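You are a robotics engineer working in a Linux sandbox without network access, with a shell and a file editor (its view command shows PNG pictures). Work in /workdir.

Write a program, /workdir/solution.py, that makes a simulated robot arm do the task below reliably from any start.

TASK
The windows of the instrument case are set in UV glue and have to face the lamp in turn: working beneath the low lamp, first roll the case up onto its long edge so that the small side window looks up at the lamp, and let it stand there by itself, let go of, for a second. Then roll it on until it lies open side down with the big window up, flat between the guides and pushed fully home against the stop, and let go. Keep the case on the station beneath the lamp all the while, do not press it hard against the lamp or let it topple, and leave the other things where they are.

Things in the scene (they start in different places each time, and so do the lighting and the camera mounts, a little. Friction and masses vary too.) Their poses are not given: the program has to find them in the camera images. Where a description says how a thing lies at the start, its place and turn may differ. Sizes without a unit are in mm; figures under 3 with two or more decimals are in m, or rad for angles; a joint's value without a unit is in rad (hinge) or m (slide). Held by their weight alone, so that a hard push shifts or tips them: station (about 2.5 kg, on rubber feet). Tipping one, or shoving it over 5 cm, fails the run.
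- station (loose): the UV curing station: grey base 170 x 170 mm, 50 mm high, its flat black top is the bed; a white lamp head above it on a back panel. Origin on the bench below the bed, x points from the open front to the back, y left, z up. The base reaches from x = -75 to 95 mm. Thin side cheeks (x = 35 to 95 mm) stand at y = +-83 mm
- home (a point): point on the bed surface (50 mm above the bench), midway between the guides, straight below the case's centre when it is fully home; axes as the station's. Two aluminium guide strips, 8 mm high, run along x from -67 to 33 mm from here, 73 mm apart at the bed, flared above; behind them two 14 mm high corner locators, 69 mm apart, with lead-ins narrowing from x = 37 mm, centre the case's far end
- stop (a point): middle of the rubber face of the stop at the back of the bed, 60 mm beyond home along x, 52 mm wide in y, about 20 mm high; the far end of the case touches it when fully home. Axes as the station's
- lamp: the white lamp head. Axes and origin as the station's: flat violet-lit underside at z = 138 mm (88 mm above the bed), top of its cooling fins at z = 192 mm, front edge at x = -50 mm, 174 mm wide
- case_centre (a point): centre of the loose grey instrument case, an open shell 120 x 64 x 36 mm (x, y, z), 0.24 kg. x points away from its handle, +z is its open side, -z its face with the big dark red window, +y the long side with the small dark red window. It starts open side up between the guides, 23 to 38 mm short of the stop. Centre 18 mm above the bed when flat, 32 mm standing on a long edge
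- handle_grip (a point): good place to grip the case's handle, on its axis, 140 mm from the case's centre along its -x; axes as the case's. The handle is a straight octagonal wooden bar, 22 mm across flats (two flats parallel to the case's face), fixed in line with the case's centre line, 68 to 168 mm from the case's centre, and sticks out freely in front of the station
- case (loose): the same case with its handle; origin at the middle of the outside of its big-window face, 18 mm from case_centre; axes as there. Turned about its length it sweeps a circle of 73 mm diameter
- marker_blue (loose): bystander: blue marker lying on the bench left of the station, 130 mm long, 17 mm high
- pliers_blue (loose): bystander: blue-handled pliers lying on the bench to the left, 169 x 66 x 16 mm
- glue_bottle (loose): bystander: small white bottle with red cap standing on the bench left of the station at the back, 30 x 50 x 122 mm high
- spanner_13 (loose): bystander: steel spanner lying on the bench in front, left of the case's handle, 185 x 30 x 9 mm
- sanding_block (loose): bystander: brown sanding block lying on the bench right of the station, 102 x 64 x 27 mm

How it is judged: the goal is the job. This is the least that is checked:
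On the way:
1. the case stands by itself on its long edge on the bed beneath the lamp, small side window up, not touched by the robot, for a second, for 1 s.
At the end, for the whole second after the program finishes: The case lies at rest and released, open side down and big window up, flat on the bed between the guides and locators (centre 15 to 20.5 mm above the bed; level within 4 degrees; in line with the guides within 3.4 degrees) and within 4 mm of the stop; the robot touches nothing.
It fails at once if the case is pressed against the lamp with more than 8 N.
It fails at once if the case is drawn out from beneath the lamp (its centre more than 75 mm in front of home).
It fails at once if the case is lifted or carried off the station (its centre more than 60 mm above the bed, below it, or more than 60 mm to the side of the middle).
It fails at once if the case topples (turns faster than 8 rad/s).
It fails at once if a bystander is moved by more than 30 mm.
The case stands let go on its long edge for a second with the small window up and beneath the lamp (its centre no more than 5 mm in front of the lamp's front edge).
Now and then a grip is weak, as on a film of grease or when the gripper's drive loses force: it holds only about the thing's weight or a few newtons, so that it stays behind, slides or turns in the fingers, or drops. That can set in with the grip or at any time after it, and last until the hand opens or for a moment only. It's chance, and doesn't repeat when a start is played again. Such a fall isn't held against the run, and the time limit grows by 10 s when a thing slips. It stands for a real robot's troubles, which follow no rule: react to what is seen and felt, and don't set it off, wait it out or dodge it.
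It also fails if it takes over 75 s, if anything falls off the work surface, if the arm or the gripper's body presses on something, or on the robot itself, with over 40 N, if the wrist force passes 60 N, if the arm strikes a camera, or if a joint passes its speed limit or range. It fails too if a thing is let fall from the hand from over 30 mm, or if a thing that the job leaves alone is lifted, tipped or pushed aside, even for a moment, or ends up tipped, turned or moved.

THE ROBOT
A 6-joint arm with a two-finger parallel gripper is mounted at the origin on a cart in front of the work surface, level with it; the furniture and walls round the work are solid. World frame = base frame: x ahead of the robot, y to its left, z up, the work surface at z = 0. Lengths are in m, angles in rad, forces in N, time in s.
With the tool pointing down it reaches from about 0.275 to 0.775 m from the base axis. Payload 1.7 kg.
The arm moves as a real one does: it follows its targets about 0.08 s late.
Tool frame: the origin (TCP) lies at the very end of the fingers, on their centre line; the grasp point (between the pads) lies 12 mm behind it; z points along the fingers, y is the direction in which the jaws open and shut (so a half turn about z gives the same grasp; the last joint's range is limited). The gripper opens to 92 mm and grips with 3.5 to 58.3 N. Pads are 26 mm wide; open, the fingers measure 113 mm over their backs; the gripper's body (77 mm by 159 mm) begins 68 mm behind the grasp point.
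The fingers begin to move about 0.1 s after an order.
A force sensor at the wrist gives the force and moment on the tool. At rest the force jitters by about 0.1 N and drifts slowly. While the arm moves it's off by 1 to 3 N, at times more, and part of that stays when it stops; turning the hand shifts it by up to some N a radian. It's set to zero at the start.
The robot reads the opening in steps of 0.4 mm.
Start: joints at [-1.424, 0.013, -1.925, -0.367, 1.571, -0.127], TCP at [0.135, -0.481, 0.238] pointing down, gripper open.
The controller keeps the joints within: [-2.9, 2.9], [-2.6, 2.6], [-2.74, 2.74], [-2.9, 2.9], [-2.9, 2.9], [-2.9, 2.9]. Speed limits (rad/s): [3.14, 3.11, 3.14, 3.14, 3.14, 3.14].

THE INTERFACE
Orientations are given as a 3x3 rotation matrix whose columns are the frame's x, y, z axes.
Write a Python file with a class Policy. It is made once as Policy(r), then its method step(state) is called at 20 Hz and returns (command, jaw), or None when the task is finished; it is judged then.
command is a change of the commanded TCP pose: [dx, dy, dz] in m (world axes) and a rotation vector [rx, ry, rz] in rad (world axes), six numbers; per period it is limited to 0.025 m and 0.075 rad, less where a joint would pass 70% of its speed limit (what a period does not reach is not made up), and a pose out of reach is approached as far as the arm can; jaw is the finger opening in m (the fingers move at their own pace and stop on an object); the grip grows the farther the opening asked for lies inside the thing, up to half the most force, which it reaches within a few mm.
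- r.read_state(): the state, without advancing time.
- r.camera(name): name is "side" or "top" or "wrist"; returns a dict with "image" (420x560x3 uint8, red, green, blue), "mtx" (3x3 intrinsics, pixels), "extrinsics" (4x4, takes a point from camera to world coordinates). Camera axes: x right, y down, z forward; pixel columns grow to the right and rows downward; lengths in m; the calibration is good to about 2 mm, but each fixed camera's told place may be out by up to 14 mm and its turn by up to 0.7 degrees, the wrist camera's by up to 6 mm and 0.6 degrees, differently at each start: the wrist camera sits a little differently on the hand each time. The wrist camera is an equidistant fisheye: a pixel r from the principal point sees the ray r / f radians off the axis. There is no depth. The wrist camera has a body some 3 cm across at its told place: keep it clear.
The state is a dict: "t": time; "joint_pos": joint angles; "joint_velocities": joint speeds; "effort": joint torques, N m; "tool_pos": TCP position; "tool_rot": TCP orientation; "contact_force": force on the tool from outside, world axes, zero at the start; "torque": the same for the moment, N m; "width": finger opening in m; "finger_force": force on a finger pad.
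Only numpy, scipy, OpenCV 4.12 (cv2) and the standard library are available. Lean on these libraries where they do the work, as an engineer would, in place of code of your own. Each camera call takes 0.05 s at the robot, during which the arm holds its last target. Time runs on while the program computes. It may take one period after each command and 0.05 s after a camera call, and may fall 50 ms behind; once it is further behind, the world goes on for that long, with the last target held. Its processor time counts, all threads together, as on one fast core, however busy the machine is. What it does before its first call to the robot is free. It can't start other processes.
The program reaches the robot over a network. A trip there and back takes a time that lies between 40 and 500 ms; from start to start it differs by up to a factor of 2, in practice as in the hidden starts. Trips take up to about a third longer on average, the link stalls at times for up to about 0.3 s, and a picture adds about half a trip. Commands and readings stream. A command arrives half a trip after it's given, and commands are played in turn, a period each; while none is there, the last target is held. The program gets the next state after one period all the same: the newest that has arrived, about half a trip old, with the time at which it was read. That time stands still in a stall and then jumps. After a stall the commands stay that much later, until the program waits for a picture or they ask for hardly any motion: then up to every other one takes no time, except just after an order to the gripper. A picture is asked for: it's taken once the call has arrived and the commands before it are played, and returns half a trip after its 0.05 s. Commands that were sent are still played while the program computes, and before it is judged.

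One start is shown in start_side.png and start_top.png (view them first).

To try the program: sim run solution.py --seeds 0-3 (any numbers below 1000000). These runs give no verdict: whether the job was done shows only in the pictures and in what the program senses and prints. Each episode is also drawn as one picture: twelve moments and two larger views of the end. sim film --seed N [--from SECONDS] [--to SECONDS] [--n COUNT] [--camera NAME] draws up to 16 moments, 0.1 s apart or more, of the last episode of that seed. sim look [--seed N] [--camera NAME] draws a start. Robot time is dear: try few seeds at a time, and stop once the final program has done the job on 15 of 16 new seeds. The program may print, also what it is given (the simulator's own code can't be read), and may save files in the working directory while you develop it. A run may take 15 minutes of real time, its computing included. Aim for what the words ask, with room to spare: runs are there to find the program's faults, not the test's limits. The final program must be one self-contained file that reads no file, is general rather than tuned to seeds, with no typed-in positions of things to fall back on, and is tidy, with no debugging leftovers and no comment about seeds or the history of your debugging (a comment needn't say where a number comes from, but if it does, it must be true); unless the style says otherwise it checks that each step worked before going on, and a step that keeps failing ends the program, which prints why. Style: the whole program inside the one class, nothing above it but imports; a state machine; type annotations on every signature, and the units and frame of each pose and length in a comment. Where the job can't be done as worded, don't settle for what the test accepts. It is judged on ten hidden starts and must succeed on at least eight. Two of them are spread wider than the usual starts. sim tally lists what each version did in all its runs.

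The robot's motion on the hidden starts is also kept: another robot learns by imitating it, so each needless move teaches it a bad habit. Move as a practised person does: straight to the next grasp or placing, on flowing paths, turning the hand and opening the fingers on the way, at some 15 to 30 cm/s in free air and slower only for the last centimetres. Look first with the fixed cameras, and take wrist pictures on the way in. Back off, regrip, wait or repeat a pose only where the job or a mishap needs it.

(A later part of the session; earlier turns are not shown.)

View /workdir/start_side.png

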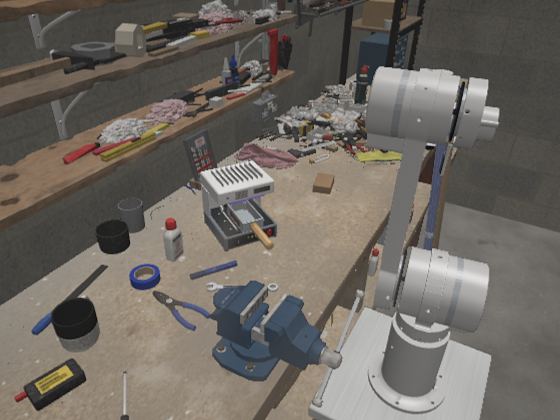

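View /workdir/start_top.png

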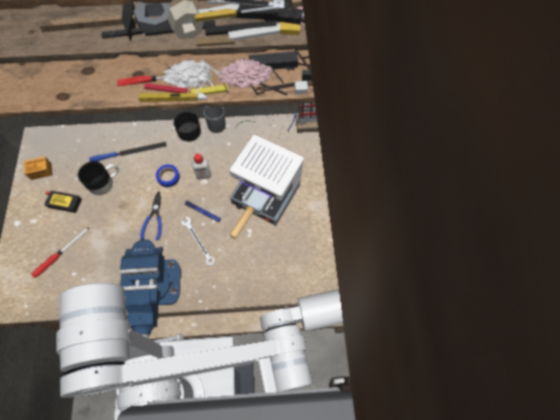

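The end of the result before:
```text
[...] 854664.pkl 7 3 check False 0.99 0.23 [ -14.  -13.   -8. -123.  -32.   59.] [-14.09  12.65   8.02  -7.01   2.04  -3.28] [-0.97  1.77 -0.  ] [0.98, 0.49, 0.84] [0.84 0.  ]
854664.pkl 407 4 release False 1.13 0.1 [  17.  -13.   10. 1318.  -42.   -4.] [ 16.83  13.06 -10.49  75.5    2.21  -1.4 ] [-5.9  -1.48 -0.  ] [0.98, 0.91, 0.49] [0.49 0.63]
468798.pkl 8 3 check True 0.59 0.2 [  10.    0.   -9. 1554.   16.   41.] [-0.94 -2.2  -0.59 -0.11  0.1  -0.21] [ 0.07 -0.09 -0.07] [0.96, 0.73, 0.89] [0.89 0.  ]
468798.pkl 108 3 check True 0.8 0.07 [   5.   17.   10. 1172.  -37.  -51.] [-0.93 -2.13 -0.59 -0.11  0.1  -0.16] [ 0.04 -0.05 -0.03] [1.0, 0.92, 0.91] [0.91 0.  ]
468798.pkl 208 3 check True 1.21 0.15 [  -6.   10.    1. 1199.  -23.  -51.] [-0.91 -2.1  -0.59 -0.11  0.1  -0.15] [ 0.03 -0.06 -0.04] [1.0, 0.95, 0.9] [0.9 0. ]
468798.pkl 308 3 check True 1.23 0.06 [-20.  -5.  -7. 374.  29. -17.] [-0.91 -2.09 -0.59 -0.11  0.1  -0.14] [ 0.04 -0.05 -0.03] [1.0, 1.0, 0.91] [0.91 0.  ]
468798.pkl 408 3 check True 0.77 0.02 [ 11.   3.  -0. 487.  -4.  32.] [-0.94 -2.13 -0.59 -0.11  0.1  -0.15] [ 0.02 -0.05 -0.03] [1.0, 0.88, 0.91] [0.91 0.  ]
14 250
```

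```bash
cd /workdir && sed -n 1,430p dev/master.py
```

```bash
cd /workdir && sed -n 431,900p dev/master.py
```

```text
from typing import Any, Callable, Generator, Optional, Sequence

import cv2
import numpy as np
from scipy.optimize import least_squares
from scipy.spatial.transform import Rotation


class Policy:
    """Rolls the case onto its edge, lets it stand, rolls it face up and pushes it home.

    The hand takes the octagonal handle by two slanted flats, 45 degrees to the left of
    upright, and carries it to 45 degrees to the right: one grip for each quarter turn.
    Station, case and the wrist camera's mount are found by fitting their edges to pictures.

    Lengths are in m, angles in rad, forces in N, times in s; a pose is a 4x4 matrix. Frames:
      world    the robot's base.
      station  on the bench below home; x to the back, y left, z up.
      case     at the case's centre; x away from the handle, y small window, z open side.
      tool     at the TCP; z along the fingers, y across the jaws, x to the camera's side.
      hand     the tool frame moved back to where the handle's axis lies between the pads.
    A "roll" is a turn about the station's x axis: the case starts at 0 and ends at pi.
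    """

    Action = tuple[np.ndarray, float]
    Motion = Generator[Action, None, bool]
    State = Generator[Action, None, str]

    PERIOD = 0.05                    # s
    QUARTER = np.pi / 2              # rad

    # Things
    BED = 0.050                      # m, station z of the bed
    STRIP = (-0.0545, 0.138)         # m, station x and z of the lamp's violet strip
    HALF_CASE = (0.060, 0.032, 0.018)  # m, case frame
    HANDLE_WIDTH = 0.022             # m across flats
    START_X = -0.030                 # m, station x about which the case's centre starts

    # Arm: from the TCP back to joint 5, from there to joint 4, and the arm's sideways offset (m)
    TOOL_LENGTH, WRIST_LENGTH, ARM_OFFSET = 0.224, 0.199, 0.063

    # Grip
    CAMERA_X = -0.078                # m, case x of the wrist camera, which keeps it off the lamp
    GRIP_DEPTH = 0.014               # m from the TCP back to the handle's axis
    JAW_OPEN = 0.052                 # m
    JAW_FIRM = 0.010                 # m
    JAW_LIGHT = 0.0219               # m; a light grip, for meeting the stop
    FIRM_FORCE = 15.0                # N on a pad; less is a weak grip
    STAND_OFF = 0.080                # m back along the fingers, for the look on the way in
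    HAND_ROLLS = np.radians([-52.0, 56.0])  # rad; the hand clears the bench within these
    WRIST_HEIGHT = 0.200             # m, world z above which joint 4 clears the bench's fixtures

    # Placing
    STAND_X = -0.017                 # m, station x of the standing case's centre
    LAND_X = -0.028                  # m, the same when laid flat: just short of the locators
    CLEARANCE = 0.006                # m between case and bed while it rolls
    SINK = 0.0006                    # m aimed below the bed, as the arm stops a little short
    SLIP_CLEARANCE = 0.002           # m, the same when it is put down after a slip
    GUIDE_CLEARANCE = 0.010          # m, the same when it has to cross a guide
    FLAT_PLAY = 0.007                # m in station y within which it lies between the guides
    EDGE_PLAY = 0.017                # m, the same on its edge
    STAND_TIME = 1.3                 # s
    LOCATOR_X = -0.013               # m, station x of the case's centre as it enters the locators
    SIDE_LEAD = 0.0012               # m along station y
    OVERTRAVEL = 0.0025              # m past where the stop is seen, if it is not felt before
    CREEP_DISTANCE = 0.012           # m, the slow last part of the push
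    STOP_FORCE = 4.0                 # N

    # Motion
    SPEED = 0.21                     # m/s, mean
    ACCELERATION = 0.8               # m/s^2
    TURN_SPEED = 0.85                # rad/s, mean
    CREEP_SPEED = 0.009              # m/s
    FORCE_LIMIT = 14.0               # N of change that ends a move
    MAX_VISITS = 9                   # times a state may be entered

    # Edge contrasts: weights on (brightness, red share, green share, blue share), inside
    # minus outside, scaled so that a clear edge gives 1. ANY takes an edge of either sign.
    BRIGHT = (1 / 25, 0, 0, 0)
    DARK = (-1 / 25, 0, 0, 0)
    WOOD = (0, 16, 0, -16)
    RED = (0, 8, -8, 0)
    VIOLET = (0, 0, -10, 10)
    ANY = (0, 0, 0, 0)

    # How far a fit may move the case: three shifts (m) and three turns (rad), station axes
    ON_BED = (0.005, 0.005, 0, 0, 0, 0.03)
    LOOSE = (0.005, 0.005, 0.005, 0.1, 0.03, 0.03)

    def __init__(self, r: Any) -> None:
        self.r = r
        self._build_models()
        self.state = r.read_state()
        self.target = self._tool()           # world pose of the tool as commanded
        self.jaw = float(self.state["width"])  # m, opening asked for
        self.station = np.eye(4)             # world pose
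        self.case = np.eye(4)                # world pose, as last seen or placed
        self.held = np.eye(4)                # pose of the case in the hand frame
        self.told_mount = np.eye(4)          # tool pose of the wrist camera, as told
        self.mount = np.eye(4)               # the same, as fitted
        self.calibrated = False
        self.lean = 0.0                      # rad by which the hand leans away from the lamp
        self.stand_off = self.STAND_OFF      # m back along the fingers
        self.slipped = False                 # whether the case has moved in the present grip
        self.has_stood = False
        self.stop_felt = False
        self.failure = ""
        self.machine = self._run()

    def step(self, state: dict) -> Optional[Action]:
        self.state = state
        return next(self.machine, None)

    # ------------------------------------------------------------------ states
    # Each state yields its commands and returns the name of the next state.

    def _run(self) -> Generator[Action, None, None]:
        states = {"survey": self._survey, "approach": self._approach, "grasp": self._grasp,
                  "roll": self._roll, "check": self._check, "push": self._push,
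                  "release": self._release, "swing": self._swing, "withdraw": self._withdraw,
                  "leave": self._leave}
        visits = dict.fromkeys(states, 0)
        name = "survey"
        while name != "done":
            visits[name] += 1
            if visits[name] > self.MAX_VISITS:
                print(f"Giving up at '{name}': {self.failure}.")
                return
            name = yield from states[name]()

    def _retry(self, why: str, name: str) -> str:
        """Notes what went wrong and names the state that deals with it."""
        self.failure = why
        print(f"{self.state['t']:.1f} s: {why}; going to '{name}'.")
        return name

    def _survey(self) -> State:
        """Finds the station with the fixed cameras."""
        sightings = [self._find_station(self._view(name)) for name in ("side", "top")]
        poses = np.array([pose for support, pose in sightings if support > 0.55])
        if not len(poses):
            yield from self._hold(0.2)
            return self._retry("the fixed cameras do not see the station", "survey")
        self.station = self._pose(poses[:, :3, 3].mean(axis=0),
                                  Rotation.from_matrix(poses[:, :3, :3]).mean().as_rotvec())
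        self.case = self.station @ self._pose((self.START_X, 0, self._rest_height(0)))
        camera = self.r.camera("wrist")["extrinsics"]
        self.state = self.r.read_state()
        self.mount = self.told_mount = np.linalg.inv(self._tool()) @ camera
        # Leaning away from the lamp shows more of the case and shortens the lever, but lowers the wrist.
        for self.lean in np.radians(np.arange(5, -3, -1)):
            hand = self._grasp_pose()
            rolled = self.case @ self._pose(turn=(self.QUARTER, 0, 0)) @ np.linalg.inv(self.case) @ hand
            if min(self._wrist_height(hand), self._wrist_height(rolled)) > self.WRIST_HEIGHT:
                break
        return "approach"

    def _approach(self) -> State:
        """Brings the open hand to a little short of the handle and looks."""
        self.jaw = self.JAW_OPEN
        yield from self._move(self._grasp_pose() @ self._pose((0, 0, -self.stand_off)), arc=0.1)
        if not self._look():
            self.stand_off = min(self.stand_off + 0.02, 2 * self.STAND_OFF)
            return self._retry("the wrist camera does not see the case", "approach")
        return self._next_job()

    def _grasp(self) -> State:
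        """Takes the handle by the flats from which the next quarter turn can be made."""
        hand = self._grasp_pose()
        if not (yield from self._move(hand)):
            return self._retry("the fingers met something on the way to the handle", "approach")
        self.jaw = self.JAW_FIRM
        yield from self._hold(1.5, until=self._on_flats)
        yield from self._hold(0.2, until=self._gripping)
        if not self._gripping():
            return self._retry("the fingers have no firm grip on the handle", "release")
        # The pads centre the handle across the jaws; otherwise it lies where the hand really is.
        error = (np.linalg.inv(self.target) @ self._tool())[:3, 3]
        self.held = self._pose(error * (-1, 0, -1)) @ np.linalg.inv(hand) @ self.case
        self.slipped = False
        return "push" if self.has_stood and self._resting_on(2) else "roll"

    def _roll(self) -> State:
        """Turns the case about its axis, just clear of the bed, towards the face it is wanted on.

        After a slip it only puts the case down on the nearest face.
        """
        start = self._case_coords()
        wanted = start[3] if self.slipped else self._goal_face() * self.QUARTER
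        rolls = np.arange(-2, 5) * self.QUARTER
        roll = self._nearest(rolls, wanted, self.HAND_ROLLS - self._hand_roll() + start[3])
        on_edge = round(roll / self.QUARTER) % 2
        end = np.array([self.STAND_X if on_edge else self.LAND_X, 0, -self.SINK, roll, 0, 0])
        start[2] -= self._rest_height(start[3])
        lift = self.SLIP_CLEARANCE if self.slipped else self.CLEARANCE
        if not on_edge and abs(roll - start[3]) < 0.5 and self._offside() > self.FLAT_PLAY:
            lift = self.GUIDE_CLEARANCE

        def path(u: float) -> np.ndarray:
            coords = start + (end - start) * self._ease(1.06 * u - 0.06)
            coords[2] += self._rest_height(coords[3]) + lift * self._ease(4 * min(u, 1 - u))
            return self._case_pose(coords) @ np.linalg.inv(self.held)

        duration = max(1.0, abs(roll - start[3]) / self.TURN_SPEED)
        whole = yield from self._follow(path, duration, lambda: not (self.slipped or self._on_flats()))
        self.case = self._hand() @ self.held
        if not whole:
            self.slipped = True
            return self._retry("the case turned in the fingers or caught on something", "check")
        return "check"

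    def _check(self) -> State:
        """Looks whether the case, still in the hand, is down on a face and safe to let go."""
        yield from self._hold(0.2 if self.slipped else 0.1)
        seen = self._look(carried=not self.slipped)
        slide = (np.linalg.inv(self._hand() @ self.held) @ self.case)[0, 3]
        self.held = np.linalg.inv(self._hand()) @ self.case
        face = round(self._case_coords()[3] / self.QUARTER)
        if self.state["width"] < self.HANDLE_WIDTH - 0.004:
            return self._retry("the handle has left the fingers", "release")
        if not self._resting_on(face):
            self.slipped = True
            return self._retry("the case is not down on the bed", "roll")
        if not seen:
            return self._retry("the wrist camera does not see the case in the hand", "release")
        if self.slipped or face != self._goal_face() or abs(slide) > 0.005 or not self._gripping():
            return self._retry("the case needs a fresh grip", "release")
        return "push" if self.has_stood else "release"

    def _push(self) -> State:
        """Centres the case and slides it between the locators, up to the stop."""
        self.held = np.linalg.inv(self._hand()) @ self.case
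        start = self._case_coords()

        def hand_at(coords: np.ndarray) -> np.ndarray:
            return self._case_pose(coords) @ np.linalg.inv(self.held)

        # The base joint reverses as the push begins and then trails, so the aim is taken to one side.
        end = np.array([self.OVERTRAVEL, 0, start[2], np.pi, 0, 0])
        way = self._bearing(hand_at(end)) - self._bearing(hand_at(np.r_[self.LAND_X, end[1:]]))
        end[1] = self.SIDE_LEAD * np.sign(way)
        if abs(start[0] - self.LOCATOR_X) < 0.004:
            start = np.r_[self.LOCATOR_X - 0.005, end[1:]]
            yield from self._move(hand_at(start), least_time=0.5)
        travel = max(end[0] - start[0], self.OVERTRAVEL)
        quick = max(0.0, travel - self.CREEP_DISTANCE)
        force = self.state["contact_force"]

        def path(u: float) -> np.ndarray:
            coords = start + (end - start) * self._ease(3.5 * u)
            coords[0] = start[0] + quick * self._ease(1.45 * u) + (travel - quick) * u
            if coords[0] > self.LOCATOR_X + 0.003:
                self.jaw = self.JAW_LIGHT
            return hand_at(coords)

        def pressing() -> bool:
            return (force - self.state["contact_force"]) @ self.station[:3, 0] > self.STOP_FORCE

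        yield from self._follow(path, max(0.6, (travel - quick) / self.CREEP_SPEED), pressing)
        yield from self._hold(0.15, until=pressing)
        self.stop_felt = bool(pressing())
        self.case = self._hand() @ self.held
        return "release"

    def _release(self) -> State:
        """Opens the fingers, gently at first, and looks unless the case was just seen standing."""
        for self.jaw in (self.JAW_LIGHT, 0.0225, 0.0235, 0.0245):
            yield from self._hold(self.PERIOD)
        self.jaw = self.JAW_OPEN
        yield from self._hold(0.2)
        if self._next_job() == "swing" and self._between_fingers():
            return "swing"
        yield from self._hold(0.1)
        if not (self._look() and self._between_fingers()):
            return "withdraw"
        if self._next_job() == "grasp":
            return self._retry("the case is not yet where it belongs", "grasp")
        return self._next_job()

    def _swing(self) -> State:
        """Turns the open hand back about the handle while the case stands, then looks."""
        clear = yield from self._move(self._grasp_pose(), least_time=self.STAND_TIME)
        if not (clear and self._look() and self._between_fingers()):
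            return "withdraw"
        self.has_stood = self._standing() and self.state["width"] > self.JAW_OPEN - 0.002
        return "grasp" if self.has_stood else self._retry("the case did not stay standing", "grasp")

    def _withdraw(self) -> State:
        """Draws the open hand back from a handle that is not where it should be."""
        yield from self._move(self._hand() @ self._pose((0, 0, -self.STAND_OFF)))
        self._look()
        return self._retry("the handle was not seen between the fingers", "approach")

    def _leave(self) -> State:
        """Draws the hand off the handle."""
        yield from self._move(self._hand() @ self._pose((-0.01, 0, -0.05)))
        x, y, *_ = 1000 * self._case_coords()
        print(f"Done: the case has stood on its edge and lies face up, seen at x = {x:.1f} mm, y = {y:.1f} mm from home.")
        return "done"

    # ------------------------------------------------------------------ judging and planning

    def _goal_face(self) -> int:
        """Quarter turns of roll at which the case is wanted next."""
        return 2 if self.has_stood else 1

    def _next_job(self) -> str:
        """The state that the case, lying let go, calls for."""
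        x, *_, yaw = self._case_coords()
        home = x > (-0.0025 if self.stop_felt else -0.0013) and abs(yaw) < np.radians(2.8)
        if self.has_stood and self._resting_on(2) and home:
            return "leave"
        return "swing" if self._standing() and not self.has_stood else "grasp"

    def _offside(self) -> float:
        """How far (m, station y) the worse end of the case is from the middle of the bed."""
        _, y, *_, yaw = self._case_coords()
        return float(abs(y) + self.HALF_CASE[0] * abs(yaw))

    def _resting_on(self, face: int) -> bool:
        """Whether the case is down on the bed, between the guides, at this many quarter turns."""
        _, _, z, roll, pitch, _ = self._case_coords()
        wanted = face * self.QUARTER
        return bool(abs(roll - wanted) < np.radians(4) and abs(pitch) < np.radians(2.5)
                    and abs(z - self._rest_height(wanted)) < 0.003
                    and self._offside() < (self.EDGE_PLAY if face % 2 else self.FLAT_PLAY))

    def _standing(self) -> bool:
        """Whether the case stands on its edge, small window up, well beneath the lamp."""
        return self._resting_on(1) and bool(self._case_coords()[0] > self.STAND_X - 0.02)

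    def _between_fingers(self) -> bool:
        """Whether the handle lies so near the hand's centre that the open hand can turn about it."""
        hand = self._hand()
        on_handle = self.case @ ((np.linalg.inv(self.case) @ hand)[0, 3], 0, 0, 1)
        _, across, along, _ = np.linalg.inv(hand) @ on_handle
        return bool(abs(across) + 0.4 * abs(along) < 0.010)

    def _on_flats(self) -> bool:
        """Whether the opening is that of two flats of the handle."""
        return abs(self.state["width"] - self.HANDLE_WIDTH) < 0.0006

    def _gripping(self) -> bool:
        return self._on_flats() and self.state["finger_force"] > self.FIRM_FORCE

    @staticmethod
    def _nearest(angles: np.ndarray, wanted: float, limits: np.ndarray) -> float:
        """Of the angles between two limits, the one nearest to the wanted (all rad)."""
        angles = angles[(angles > limits[0]) & (angles < limits[1])]
        return float(angles[np.argmin(abs(angles - wanted))])

    def _hand(self) -> np.ndarray:
        """World pose of the hand as commanded."""
        return self.target @ self._pose((0, 0, -self.GRIP_DEPTH))

    def _hand_roll(self) -> float:
        """Roll of the hand (rad): 0 when upright, positive when tilted to the station's right."""
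        _, y, z = self.station[:3, :3].T @ self.target[:3, 1]
        return float(np.arctan2(-z, -y))

    def _grasp_pose(self) -> np.ndarray:
        """World pose of the hand on the handle, tilted against the way the case has to turn next."""
        roll = self._case_coords()[3]
        to_go = (2 if self._standing() else self._goal_face()) - round(roll / self.QUARTER)
        wanted = -np.sign(to_go) * self.QUARTER / 2 if to_go else self._hand_roll()
        hand_roll = self._nearest(roll + np.arange(-8, 9) * self.QUARTER / 2, wanted, self.HAND_ROLLS)
        upright = self._pose(turn=(0, -self.lean, 0)) @ self._pose(turn=(np.pi, 0, 0))
        camera_ahead = (upright @ self._pose((0, 0, self.GRIP_DEPTH)) @ self.told_mount)[0, 3]
        return self.case @ self._pose((self.CAMERA_X - camera_ahead, 0, 0), (hand_roll - roll, 0, 0)) @ upright

    def _wrist(self, hand: np.ndarray) -> np.ndarray:
        """World position (m) of joint 5 for a world pose of the hand."""
        return hand[:3, 3] - (self.TOOL_LENGTH - self.GRIP_DEPTH) * hand[:3, 2]

    def _bearing(self, hand: np.ndarray) -> float:
        """Angle of the base joint (rad) for a world pose of the hand."""
        x, y, _ = self._wrist(hand)
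        return float(np.arctan2(y, x) - np.arcsin(self.ARM_OFFSET / np.hypot(x, y)))

    def _wrist_height(self, hand: np.ndarray) -> float:
        """World z (m) of joint 4 for a world pose of the hand."""
        bearing = self._bearing(hand)
        link = np.cross(hand[:3, 2], (-np.sin(bearing), np.cos(bearing), 0))
        return float(self._wrist(hand)[2] - self.WRIST_LENGTH * link[2] / np.linalg.norm(link))

    # ------------------------------------------------------------------ motion

    @staticmethod
    def _ease(u: float) -> float:
        """Share of the way at share u of the time, starting and ending at rest."""
        u = min(max(u, 0.0), 1.0)
        return u * u * (3 - 2 * u)

    def _command(self, hand: np.ndarray) -> Action:
        """The command that takes the hand to a world pose."""
        tool = hand @ self._pose((0, 0, self.GRIP_DEPTH))
        turn = Rotation.from_matrix(tool[:3, :3] @ self.target[:3, :3].T).as_rotvec()
        command = np.r_[tool[:3, 3] - self.target[:3, 3], turn]
        self.target = tool
        return command, float(self.jaw)

    def _hold(self, duration: float, until: Callable[[], bool] = lambda: False) -> Motion:
        """Keeps the hand still for a time (s), or until something is the case."""
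        for _ in range(round(duration / self.PERIOD)):
            if until():
                break
            yield np.zeros(6), float(self.jaw)
        return True

    def _follow(self, path: Callable[[float], np.ndarray], duration: float,
                alarm: Callable[[], bool] = lambda: False) -> Motion:
        """Takes the hand along world poses path(0..1) in a time (s); False if force or alarm ends it."""
        force = self.state["contact_force"]
        for u in np.linspace(0, 1, round(duration / self.PERIOD) + 1)[1:]:
            if alarm() or np.linalg.norm(self.state["contact_force"] - force) > self.FORCE_LIMIT:
                return False
            yield self._command(path(u))
        return True

    def _move(self, goal: np.ndarray, least_time: float = 0.1, arc: float = 0.0) -> Motion:
        """Takes the hand to a world pose, in no less than a time (s), rising by arc times the distance."""
        start = self._hand()
        shift = goal[:3, 3] - start[:3, 3]
        turn = Rotation.from_matrix(start[:3, :3].T @ goal[:3, :3]).as_rotvec()
        distance = np.linalg.norm(shift)

        def path(u: float) -> np.ndarray:
            share = self._ease(u)
            rise = 4 * share * (1 - share) * arc * distance
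            return self._pose(shift * share + (0, 0, rise)) @ start @ self._pose(turn=turn * share)
```

```text

        duration = max(distance / self.SPEED, np.sqrt(6 * distance / self.ACCELERATION),
                       np.linalg.norm(turn) / self.TURN_SPEED, least_time)
        return (yield from self._follow(path, duration))

    # ------------------------------------------------------------------ geometry

    @staticmethod
    def _pose(shift: Sequence[float] = (0, 0, 0), turn: Sequence[float] = (0, 0, 0)) -> np.ndarray:
        """Pose from a shift (m) and a rotation vector (rad), both in the parent frame."""
        pose = np.eye(4)
        pose[:3, :3] = cv2.Rodrigues(np.asarray(turn, float))[0]
        pose[:3, 3] = shift
        return pose

    @staticmethod
    def _apply(pose: np.ndarray, points: np.ndarray) -> np.ndarray:
        """Points (m) of a pose's own frame in its parent frame; poses may be stacked."""
        return points @ np.swapaxes(pose[..., :3, :3], -1, -2) + pose[..., None, :3, 3]

    def _tool(self) -> np.ndarray:
        """World pose of the tool as measured."""
        pose = np.eye(4)
        pose[:3, :3], pose[:3, 3] = self.state["tool_rot"], self.state["tool_pos"]
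        return pose

    def _rest_height(self, roll: float) -> float:
        """Station z (m) of the case's centre when it touches the bed at this roll (rad)."""
        _, half_y, half_z = self.HALF_CASE
        return self.BED + half_y * abs(np.sin(roll)) + half_z * abs(np.cos(roll))

    def _case_coords(self) -> np.ndarray:
        """The case in the station frame: x, y, z (m), roll, pitch, yaw (rad)."""
        pose = np.linalg.inv(self.station) @ self.case
        roll, pitch, yaw = Rotation.from_matrix(pose[:3, :3]).as_euler("xyz")
        roll = (roll + 0.75 * np.pi) % (2 * np.pi) - 0.75 * np.pi
        return np.array([*pose[:3, 3], roll, pitch, yaw])

    def _case_pose(self, coords: np.ndarray) -> np.ndarray:
        """World pose of the case from its station x, y, z (m), roll, pitch, yaw (rad)."""
        return self.station @ self._pose(coords[:3], Rotation.from_euler("xyz", coords[3:]).as_rotvec())

    # ------------------------------------------------------------------ edge models
    # A model is an array (samples, 6, 4), in its body's frame. A sample's rows are: its point,
    # the edge's direction, the direction into its face, that face's normal, the normal of the
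    # face beyond (zero for a marking), and its contrast. Models are written in mm, kept in m.

    @staticmethod
    def _edge(start: Sequence[float], end: Sequence[float], inward: Sequence[float],
              normal: Sequence[float], contrast: Sequence[float],
              beyond: Sequence[float] = (0, 0, 0)) -> np.ndarray:
        """Samples along a straight edge from start to end (mm, body frame)."""
        span = np.subtract(end, start)
        length = np.linalg.norm(span)
        count = max(1, round(length / 3))
        samples = np.zeros((count, 6, 4))
        samples[:, 0, :3] = (start + np.outer(np.arange(count) + 0.5, span) / count) / 1000
        samples[:, 1:5, :3] = span / length, inward, normal, beyond
        samples[:, 5] = contrast
        return samples

    def _patch(self, low: Sequence[float], high: Sequence[float], normal: Sequence[float],
               contrast: Sequence[float]) -> np.ndarray:
        """Border of a marking, a rectangle between two corners (mm, body frame)."""
        sides = np.diag(np.subtract(high, low).astype(float))
        u, v = sides[sides.any(axis=1)]
        corners = np.add(low, [0 * u, u, u + v, v, 0 * u])
        return np.concatenate([self._edge(a, b, inward / np.linalg.norm(inward), normal, contrast)
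                               for a, b, inward in zip(corners, corners[1:], (v, -u, -v, u))])

    def _prism(self, profile: np.ndarray, near: float, far: float,
               contrast: Sequence[float]) -> np.ndarray:
        """Edges of a bar from x = near to far with an anticlockwise y-z profile (mm, body frame)."""
        ring = np.c_[np.zeros(len(profile)), profile]
        along = np.roll(ring, -1, axis=0) - ring
        along /= np.linalg.norm(along, axis=1, keepdims=True)
        x = np.array([1.0, 0, 0])
        normals = np.cross(along, x)
        edges = []
        for i, (a, b) in enumerate(zip(ring, np.roll(ring, -1, axis=0))):
            normal, following = normals[i], normals[(i + 1) % len(ring)]
            edges += [self._edge(a + near * x, a + far * x, along[i], normal, contrast, normals[i - 1]),
                      self._edge(b + near * x, b + far * x, -along[i], normal, contrast, following)]
            for end, out in ((near * x, -x), (far * x, x)):
                edges += [self._edge(a + end, b + end, -out, normal, contrast, out),
                          self._edge(a + end, b + end, -normal, out, contrast, normal)]
        return np.concatenate(edges)

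    def _build_models(self) -> None:
        """Edge models and the boxes that can hide them (mm, each in its body's frame)."""
        def rectangle(half: float, low: float, high: float) -> np.ndarray:
            return np.array([(half, low), (half, high), (-half, high), (-half, low)])

        def polygon(sides: int, radius: float) -> np.ndarray:
            angles = (np.arange(sides) + 0.5) * 2 * np.pi / sides
            return radius * np.c_[np.cos(angles), np.sin(angles)]

        up, down, front, back, left = (0, 0, 1), (0, 0, -1), (-1, 0, 0), (1, 0, 0), (0, 1, 0)
        bed = self._prism(rectangle(74.4, 47, 50), -76.5, 75, self.DARK)
        bed = bed[bed[:, 0, 0] < 0.03]
        display = self._patch((-55.7, -72.1, 151.1), (-55.7, -18.3, 168), front, self.DARK)
        marks = [bed, display, self._edge((-53.8, -55, 135.1), (-53.8, 55, 135.1), up, front, self.VIOLET)]
        for side in (-1, 1):
            marks.append(self._edge((-67, side * 43.1, 57.9), (33, side * 43.1, 57.9), (0, -side, 0),
                                    (0, -side * 0.5, 0.87), self.BRIGHT))
            for x in (-50.4, -5.5):
                screw = np.c_[polygon(8, 3.1) + (x, side * 51.9), np.full(8, 51)]
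                marks += [self._edge(a, b, np.cross(up, b - a) / np.linalg.norm(b - a), up, self.BRIGHT)
                          for a, b in zip(screw, np.roll(screw, -1, axis=0))]
        self.station_marks = np.concatenate(marks)
        self.station_outline = np.concatenate([
            bed, display, self._prism(rectangle(83, 3, 47), -78, 88, self.DARK),
            self._patch((-53, -85, 180), (90, 85, 180), up, self.BRIGHT)])
        handle = np.concatenate([self._prism(polygon(8, 11.85), -166, -68, self.WOOD),
                                 self._prism(polygon(16, 12.3), -68, -60, self.WOOD)])
        self.handle_edges = handle[~np.isclose(handle[:, 0, 0], -0.068)]  # the ferrule's joint is faint
        self.shell_edges = self._prism(rectangle(31.5, -17.2, 17.2), -59.6, 59.6, self.ANY)
        self.window_edges = np.concatenate([self._patch((-34.5, 32, -7.8), (34.5, 32, 7.8), left, self.RED),
                                            self._patch((-31.7, -17.5, -18), (31.7, 17.5, -18), down, self.RED)])
        self.case_edges = np.concatenate([self.handle_edges, self.shell_edges, self.window_edges])
        inner = (0, -1, 0)
        self.finger_edges = np.concatenate([  # y counts from the pad's face
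            self._edge((11.1, 2.7, 0), (11.1, 8.8, 0), down, back, self.ANY),
            self._edge((11.1, 9.1, 0), (11.3, 11.4, -74.9), inner, back, self.ANY),
            self._edge((10.7, 2.4, -2), (10.7, 2.6, -48), inner, back, self.DARK),
            self._edge((11.6, 2.7, -48.8), (-11.6, 2.7, -49.5), inner, down, self.DARK),
            self._edge((17, 10, -84.1), (17, 28, -84.1), down, back, self.ANY),
            self._edge((17, 8, -89.9), (17.3, 28, -90.5), down, back, self.DARK)])
        self.station_boxes = np.array([[(-79, -84, 0), (90, 84, 46.5)], [(-54, -86, 141), (92, 86, 180)],
                                       [(-53, -56, 135.5), (60, 56, 141)],
                                       [(30, -84, 50), (90, 84, 141)]]) / 1000
        self.case_boxes = np.array([[(-59, -31, -17), (59, 31, 17)],
                                    [(-166, -9, -9), (-60, 9, 9)]]) / 1000

    def _hand_edges(self) -> np.ndarray:
        """Edge model of both fingers at their present opening (m, tool frame)."""
        finger = self.finger_edges.copy()
        finger[:, 0, 1] += self.state["width"] / 2
        mirrored = finger.copy()
        mirrored[:, :5, 1] *= -1
        return np.concatenate([finger, mirrored])

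    def _hand_boxes(self) -> np.ndarray:
        """Boxes of the two fingers and of the housing below the camera (m, tool frame)."""
        half = self.state["width"] / 2
        return np.array([[(-0.010, half + 0.003, -0.08), (0.010, half + 0.008, -0.001)],
                         [(-0.010, -half - 0.008, -0.08), (0.010, -half - 0.003, -0.001)],
                         [(-0.0385, -0.08, -0.15), (0.0385, 0.08, -0.128)]])

    # ------------------------------------------------------------------ vision
    # A scene is a dict of world poses: "camera", "station", "case" and, for the wrist, "tool".
    # Parts are a dict of edge models under the same names.

    def _view(self, name: str) -> dict:
        """A picture, with its brightness and colour shares."""
        view = dict(self.r.camera(name), fisheye=name == "wrist")
        rgb = cv2.GaussianBlur(view["image"].astype(np.float32), (0, 0), 0.7)
        total = cv2.transform(rgb, np.ones((1, 3)))
        view["features"] = cv2.merge([total / 3, *cv2.split(rgb / (total[..., None] + 30))])
        return view

    @staticmethod
    def _project(view: dict, points: np.ndarray) -> np.ndarray:
        """Pixels of points (m, camera frame)."""
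        if view["fisheye"]:
            radius = np.hypot(points[..., :1], points[..., 1:2]) + 1e-9
            scale = np.arctan2(radius, points[..., 2:]) / radius
        else:
            scale = 1 / points[..., 2:]
        return points[..., :2] * scale * np.diag(view["mtx"])[:2] + view["mtx"][:2, 2]

    def _hidden(self, scene: dict, owner: str, points: np.ndarray) -> np.ndarray:
        """Which of a body's points (m, world) lie behind a box of the station, the case or the hand."""
        margin = np.array([[-0.004], [0.004]]) * (owner == "station")  # m; keeps off the case's outline
        solids = {"station": self.station_boxes, "case": self.case_boxes + margin, "tool": self._hand_boxes()}
        hidden = np.zeros(len(points), bool)
        for body in solids.keys() & scene.keys():
            inverse = np.linalg.inv(scene[body])
            eye = (inverse @ scene["camera"])[:3, 3]
            rays = self._apply(inverse, points) - eye
            cuts = (solids[body][:, :, None] - eye) / np.where(abs(rays) < 1e-9, 1e-9, rays)
            enter, leave = cuts.min(axis=1).max(axis=-1), cuts.max(axis=1).min(axis=-1)
            hidden |= ((enter < leave) & (enter > 0) & (enter < 0.995)).any(axis=0)
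        return hidden

    def _visible(self, view: dict, scene: dict, body: str,
                 model: np.ndarray) -> tuple[np.ndarray, np.ndarray, np.ndarray]:
        """A model's samples in sight: points (m, body frame), inward image normals, contrasts."""
        to_camera = np.linalg.inv(scene["camera"]) @ scene[body]
        sight = np.linalg.inv(to_camera)[:3, 3] - model[:, 0, :3]
        sight /= np.linalg.norm(sight, axis=1, keepdims=True)
        facing, beyond = np.einsum("nkj,nj->kn", model[:, 3:5, :3], sight)
        # Where both faces of a plain grey edge are in sight, the more upward one is the brighter.
        upward = (model[:, 3, :3] - model[:, 4, :3]) @ scene[body][2, :3]
        crease = (beyond > 0) & ~model[:, 5].any(axis=1) & (upward > 0.5)
        keep = (facing > 0) & ((beyond <= 0) | crease)
        model, crease = model[keep], crease[keep]
        points = model[:, 0, :3]
        pixels, along, inward = (self._project(view, self._apply(to_camera, points + 1e-4 * offset))
                                 for offset in (0, model[:, 1, :3], model[:, 2, :3]))
        normals = (along - pixels)[:, ::-1] * (1, -1)
        normals *= np.sign(np.sum(normals * (inward - pixels), axis=1, keepdims=True))
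        normals /= np.linalg.norm(normals, axis=1, keepdims=True) + 1e-12
        keep = np.all((pixels > 4) & (pixels < np.subtract(view["image"].shape[1::-1], 5)), axis=1)
        keep &= ~self._hidden(scene, body, self._apply(scene[body], points))
        contrasts = np.where(crease[:, None], self.BRIGHT, model[:, 5])
        return points[keep], normals[keep], contrasts[keep]

    @staticmethod
    def _response(view: dict, pixels: np.ndarray, normals: np.ndarray, contrasts: np.ndarray,
                  reach: float) -> np.ndarray:
        """Strength of the expected edges at pixels (trials, samples, 2), across +-reach pixels."""
        if not pixels.size:
            return np.zeros(pixels.shape[:2])
        inside, outside = (cv2.remap(view["features"], (pixels + side * reach * normals).astype(np.float32),
                                     None, cv2.INTER_LINEAR, borderMode=cv2.BORDER_REPLICATE)
                           for side in (1, -1))
        change = inside - outside
        unsigned = np.hypot(change[..., 0] / 20, 10 * (change[..., 1] - change[..., 3]))
        return np.where(contrasts.any(axis=1), np.einsum("tnc,nc->tn", change, contrasts), unsigned)

    def _search(self, view: dict, scene: dict, body: str, model: np.ndarray,
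                moves: np.ndarray) -> np.ndarray:
        """World pose of a body after that one of the moves (poses, its own frame) which fits best."""
        points, normals, contrasts = self._visible(view, scene, body, model)
        to_camera = np.linalg.inv(scene["camera"]) @ scene[body] @ moves
        pixels = self._project(view, self._apply(to_camera, points))
        scores = np.tanh(self._response(view, pixels, normals, contrasts, 2.5)).sum(axis=1)
        return scene[body] @ moves[np.argmax(scores)]

    @staticmethod
    def _grid(xs: Sequence[float], ys: Sequence[float], yaws: Sequence[float],
              zs: Sequence[float] = (0,)) -> np.ndarray:
        """Poses for all the given shifts (m) and turns about z (rad), in their parent frame."""
        x, y, z, yaw = (axis.ravel() for axis in np.meshgrid(xs, ys, zs, yaws))
        poses = np.tile(np.eye(4), (len(x), 1, 1))
        poses[:, :3, :3] = Rotation.from_rotvec(np.outer(yaw, (0, 0, 1))).as_matrix()
        poses[:, :3, 3] = np.c_[x, y, z]
        return poses

    def _match(self, view: dict, scene: dict, body: str, model: np.ndarray, radius: int) -> dict:
        """Finds each visible sample's edge within radius pixels along its normal."""
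        points, normals, contrasts = self._visible(view, scene, body, model)
        pixels = self._project(view, self._apply(np.linalg.inv(scene["camera"]) @ scene[body], points))
        offsets = np.arange(-radius, radius + 0.01, 0.25)
        response = self._response(view, pixels + offsets[:, None, None] * normals, normals, contrasts, 1.0)
        best = np.argmax(response * np.exp(-0.3 * (offsets[:, None] / radius) ** 2), axis=0)
        strength = np.clip(2 * response[best, np.arange(len(best))] - 0.3, 0, 1)
        strength[abs(offsets[best]) >= radius] = 0
        return {"points": points, "normals": normals, "offsets": offsets[best], "strength": strength,
                "pixels": pixels + offsets[best, None] * normals}

    def _refine(self, view: dict, scene: dict, parts: dict, spreads: dict,
                radii: Sequence[int]) -> dict:
        """Fits the poses named in spreads, which gives how far each may be out.

        Spreads are three shifts (m) and three turns (rad) along the station's axes.
        Returns for each part the share of its visible edges that were found in place.
        """
        start, axes = dict(scene), scene["station"][:3, :3]
        spread = np.array(list(spreads.values()), float)

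        def moved(x: np.ndarray) -> dict:
            trial = dict(start)
            for body, (shift, turn) in zip(spreads, (x.reshape(-1, 6) * spread).reshape(-1, 2, 3) @ axes.T):
                trial[body] = self._pose(turn=turn) @ start[body]
                trial[body][:3, 3] = start[body][:3, 3] + shift
            return trial

        def misfit(x: np.ndarray) -> np.ndarray:
            trial = moved(x)
            to_camera = np.linalg.inv(trial["camera"])
            terms = [x]
            for body, match in matches.items():
                pixels = self._project(view, self._apply(to_camera @ trial[body], match["points"]))
                terms.append(match["weights"] * np.sum((pixels - match["pixels"]) * match["normals"], axis=1))
            return np.concatenate(terms)

        x = np.zeros(spread.size)
        for radius in radii:
            matches = {body: self._match(view, scene, body, model, radius) for body, model in parts.items()}
            for match in matches.values():
                match["weights"] = 0.7 * match["strength"] / np.hypot(1, 2.5 * match["offsets"] / radius)
            x = least_squares(misfit, x, method="lm", ftol=1e-2, xtol=1e-2).x
            scene.update(moved(x))
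        return {body: float(np.sum((match["strength"] > 0.3) & (abs(match["offsets"]) < 1.3))
                            / max(len(match["offsets"]), 20)) for body, match in matches.items()}

    def _strip_guesses(self, view: dict) -> list[np.ndarray]:
        """World poses of the station, one for each violet streak that could be the lamp's strip."""
        _, red, green, blue = cv2.split(view["features"])
        violet = np.minimum(red, blue - 0.03) - green
        mask = (violet > 0.3 * violet.max()).astype(np.uint8)
        count, labels = cv2.connectedComponents(cv2.dilate(mask, np.ones((5, 5), np.uint8)))
        sizes = np.bincount(labels[mask > 0], minlength=count)
        camera, guesses = view["extrinsics"], []
        for label in np.argsort(-sizes)[:3]:
            if sizes[label] < 10:
                break
            rows, columns = np.nonzero((labels == label) & (mask > 0))
            rays = np.c_[columns, rows, np.ones(len(rows))] @ (camera[:3, :3] @ np.linalg.inv(view["mtx"])).T
            spots = camera[:2, 3] + rays[:, :2] * (self.STRIP[1] - camera[2, 3]) / rays[:, 2:]
            dx, dy, x, y = cv2.fitLine(spots.astype(np.float32), cv2.DIST_L2, 0, 1e-4, 1e-4).ravel()
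            away = np.sign(dy * x - dx * y)
            guesses.append(self._pose((x, y, 0), (0, 0, np.arctan2(-dx * away, dy * away)))
                           @ self._pose((-self.STRIP[0], 0, 0)))
        return guesses

    def _find_station(self, view: dict) -> tuple[float, np.ndarray]:
        """How well (0 to 1) a fixed camera sees the station, and the station's world pose."""
        moves = self._grid(np.linspace(-0.012, 0.012, 5), np.linspace(-0.03, 0.03, 11), np.linspace(-0.1, 0.1, 5))
        start = self._pose((self.START_X, 0, self._rest_height(0)))
        best = 0.0, np.eye(4)
        for guess in self._strip_guesses(view):
            scene = {"camera": view["extrinsics"], "station": guess, "case": guess @ start}
            scene["station"] = self._search(view, scene, "station", self.station_outline[::3], moves)
            scene["case"] = scene["station"] @ start
            support = self._refine(view, scene, {"station": self.station_outline[::2]},
                                   {"station": (0.02, 0.02, 0, 0, 0, 0.1)}, (4, 3, 2))["station"]
            if support > best[0]:
                best = support, scene["station"]
        return best

    def _find_marks(self, view: dict, scene: dict, moves: np.ndarray) -> None:
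        """Moves the scene's station, with the case on it, by the move (station frame) that fits best."""
        station = self._search(view, scene, "station", self.station_marks[::2], moves)
        scene["case"] = station @ np.linalg.inv(scene["station"]) @ scene["case"]
        scene["station"] = station

    def _find_handle(self, view: dict, scene: dict) -> None:
        """Moves the scene's case so that its handle covers the one in a wrist picture."""
        # The handle is sought across the line of sight, in a frame at its middle that faces the camera.
        _, eye_y, eye_z = (np.linalg.inv(scene["case"]) @ scene["camera"])[:3, 3]
        facing = self._pose((-0.11, 0, 0), (np.arctan2(-eye_y, eye_z), 0, 0))
        moves = self._grid([0], np.linspace(-0.044, 0.044, 45), np.linspace(-0.21, 0.21, 15), (-0.015, 0, 0.015))
        lengthwise = abs(self.handle_edges[:, 1, 0]) > 0.5
        sides, ends = self.handle_edges[lengthwise], self.handle_edges[~lengthwise]
        scene["case"] = self._search(view, scene, "case", sides[::2], facing @ moves @ np.linalg.inv(facing))
        self._refine(view, scene, {"case": sides}, {"case": (0, 0.01, 0.01, 0, 0.02, 0.02)}, (8, 4))
        scene["case"] = self._search(view, scene, "case", ends, self._grid(np.linspace(-0.04, 0.04, 161), [0], [0]))
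        self._refine(view, scene, {"case": self.handle_edges}, {"case": (0.01, 0.01, 0.01, 0, 0.02, 0.02)}, (4, 3))

    def _seated(self, scene: dict, roll: float, raised: Sequence[float]) -> np.ndarray:
        """World pose of a case at a roll (rad) that has its handle where the camera sees it.

        Its near end and a point on the handle are raised (m) from where they would rest.
        """
        to_station = np.linalg.inv(scene["station"])
        eye = (to_station @ scene["camera"])[:3, 3]
        rays = self._apply(to_station @ scene["case"], np.array([(-0.06, 0, 0), (-0.15, 0, 0)])) - eye
        heights = np.add(self._rest_height(roll), raised)
        near_end, handle = eye + rays * ((heights - eye[2]) / rays[:, 2])[:, None]
        dx, dy, dz = near_end - handle
        turn = Rotation.from_euler("xyz", (roll, np.arctan2(-dz, np.hypot(dx, dy)), np.arctan2(dy, dx)))
        return scene["station"] @ self._pose(near_end, turn.as_rotvec()) @ self._pose((0.06, 0, 0))

    def _hits(self, view: dict, scene: dict, case: np.ndarray, model: np.ndarray, radius: int) -> np.ndarray:
        """How well (0 to 1) each visible sample of a model is found with the case at a world pose."""
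        match = self._match(view, scene | {"case": case}, "case", model, radius)
        return np.minimum(2 * match["strength"], 1) * np.exp(-(1.5 * match["offsets"] / radius) ** 2)

    def _find_case(self, view: dict, scene: dict, hover: float) -> float:
        """Fits the scene's case to a wrist picture; returns how well (0 to 1) it fits.

        One picture tells distance poorly, so the case is first tried square to the bed, hover (m)
        above it. Only if that fits badly is it tried at every roll and tilt, free to move.
        """
        def quality(case: np.ndarray, radius: int) -> float:
            shell, windows = (self._hits(view, scene, case, model, radius)
                              for model in (self.shell_edges, self.window_edges))
            return float(shell.sum() / max(len(shell), 20) + (windows.sum() + 2.8) / (len(windows) + 4)) / 2

        def right_way_up(case: np.ndarray) -> np.ndarray:
            # Half a turn leaves the shape the same, so the windows decide that.
            return max((case, case @ self._pose(turn=(np.pi, 0, 0))),
                       key=lambda pose: np.sum(self._hits(view, scene, pose, self.window_edges, 10) - 0.25))

        def fitted(case: np.ndarray, spread: Sequence[float]) -> tuple[float, np.ndarray]:
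            trial = scene | {"case": case}
            self._refine(view, trial, {"case": self.case_edges}, {"case": spread}, (6, 4, 3, 2))
            return quality(trial["case"], 3), trial["case"]

        face = round(self._case_coords()[3] / self.QUARTER)
        self._find_handle(view, scene)
        squares = [right_way_up(self._seated(scene, (face + step) * self.QUARTER, (hover, hover))) for step in (0, -1)]
        score, best = fitted(max(squares, key=lambda case: quality(case, 6)), self.ON_BED)
        self.free = np.r_[score, 0] #DBG
        if score < 0.75:
            fits = [fitted(best, self.LOOSE)]
            if fits[0][0] < 0.8:
                trials = [right_way_up(self._seated(scene, face * self.QUARTER + roll, (tilt, 1.75 * tilt)))
                          for roll in np.radians(np.arange(-90, 90, 6)) for tilt in (0, 0.005, 0.010)]
                trials.sort(key=lambda case: -quality(case, 6))
                fits += [fitted(case, self.LOOSE) for case in trials[:4]]
            loose_score, loose = max(fits, key=lambda fit: fit[0])
            self.free[1] = loose_score #DBG
            change = np.linalg.inv(best) @ loose
            differs = (np.linalg.norm(change[:3, 3]) > 0.008
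                       or abs(Rotation.from_matrix(change[:3, :3]).as_rotvec()[0]) > np.radians(3.5))
            if loose_score > score + (0.08 if differs else 0.25):
                score, best = loose_score, loose
        scene["case"] = best
        return score

    def _look(self, carried: bool = False) -> bool:
        """Updates station, case and camera mount from a wrist picture; False if they are not seen.

        A carried case trails its target with the arm, and is taken to end up where it is sent.
        """
        view = self._view("wrist")
        self.state = self.r.read_state()
        tool = view["extrinsics"] @ np.linalg.inv(self.told_mount)
        trail = tool @ np.linalg.inv(self.target) if carried else np.eye(4)
        hover = (trail @ self.case)[2, 3] - self._rest_height(self._case_coords()[3]) if carried else 0.0
        scene = {"camera": tool @ self.mount, "tool": tool, "station": self.station, "case": self.case}
        parts = {"tool": self._hand_edges(), "station": self.station_marks}
        if self.calibrated:
            spreads = {"camera": (0.0003,) * 3 + (0.001,) * 3, "station": (0.002, 0.002, 0, 0, 0, 0.004)}
        else:
            # The fingers, whose place is known, show how the camera really sits on the hand.
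            spreads = {"camera": (0.002,) * 3 + (0.004,) * 3, "station": (0.01, 0.01, 0, 0, 0, 0.05)}
            shifts = np.linspace(-0.008, 0.008, 17)
            seen_at = self._search(view, scene, "tool", parts["tool"][::2], self._grid(shifts, shifts, [0], shifts[::2]))
            scene["camera"] = tool @ np.linalg.inv(seen_at) @ scene["camera"]
            self._refine(view, scene, {"tool": parts["tool"]}, {"camera": spreads["camera"]}, (4, 3, 2))
            shifts = np.linspace(-0.042, 0.042, 29)
            self._find_marks(view, scene, self._grid(shifts, shifts, (-0.03, 0, 0.03)))
        self._find_marks(view, scene, self._grid(np.linspace(-0.006, 0.018, 25), np.linspace(-0.006, 0.006, 13), [0]))
        support = self._refine(view, scene, parts, spreads, (6, 4, 3, 2, 2))
        support["case"] = self._find_case(view, scene, max(hover, 0.0))
        self.dbg = view, scene, parts | {"case": self.case_edges}, support #DBG
        if min(support.values()) < 0.5:
            return False
        self.station, self.case = scene["station"], np.linalg.inv(trail) @ scene["case"]
        self.mount, self.calibrated = np.linalg.inv(tool) @ scene["camera"], True
        return True
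```

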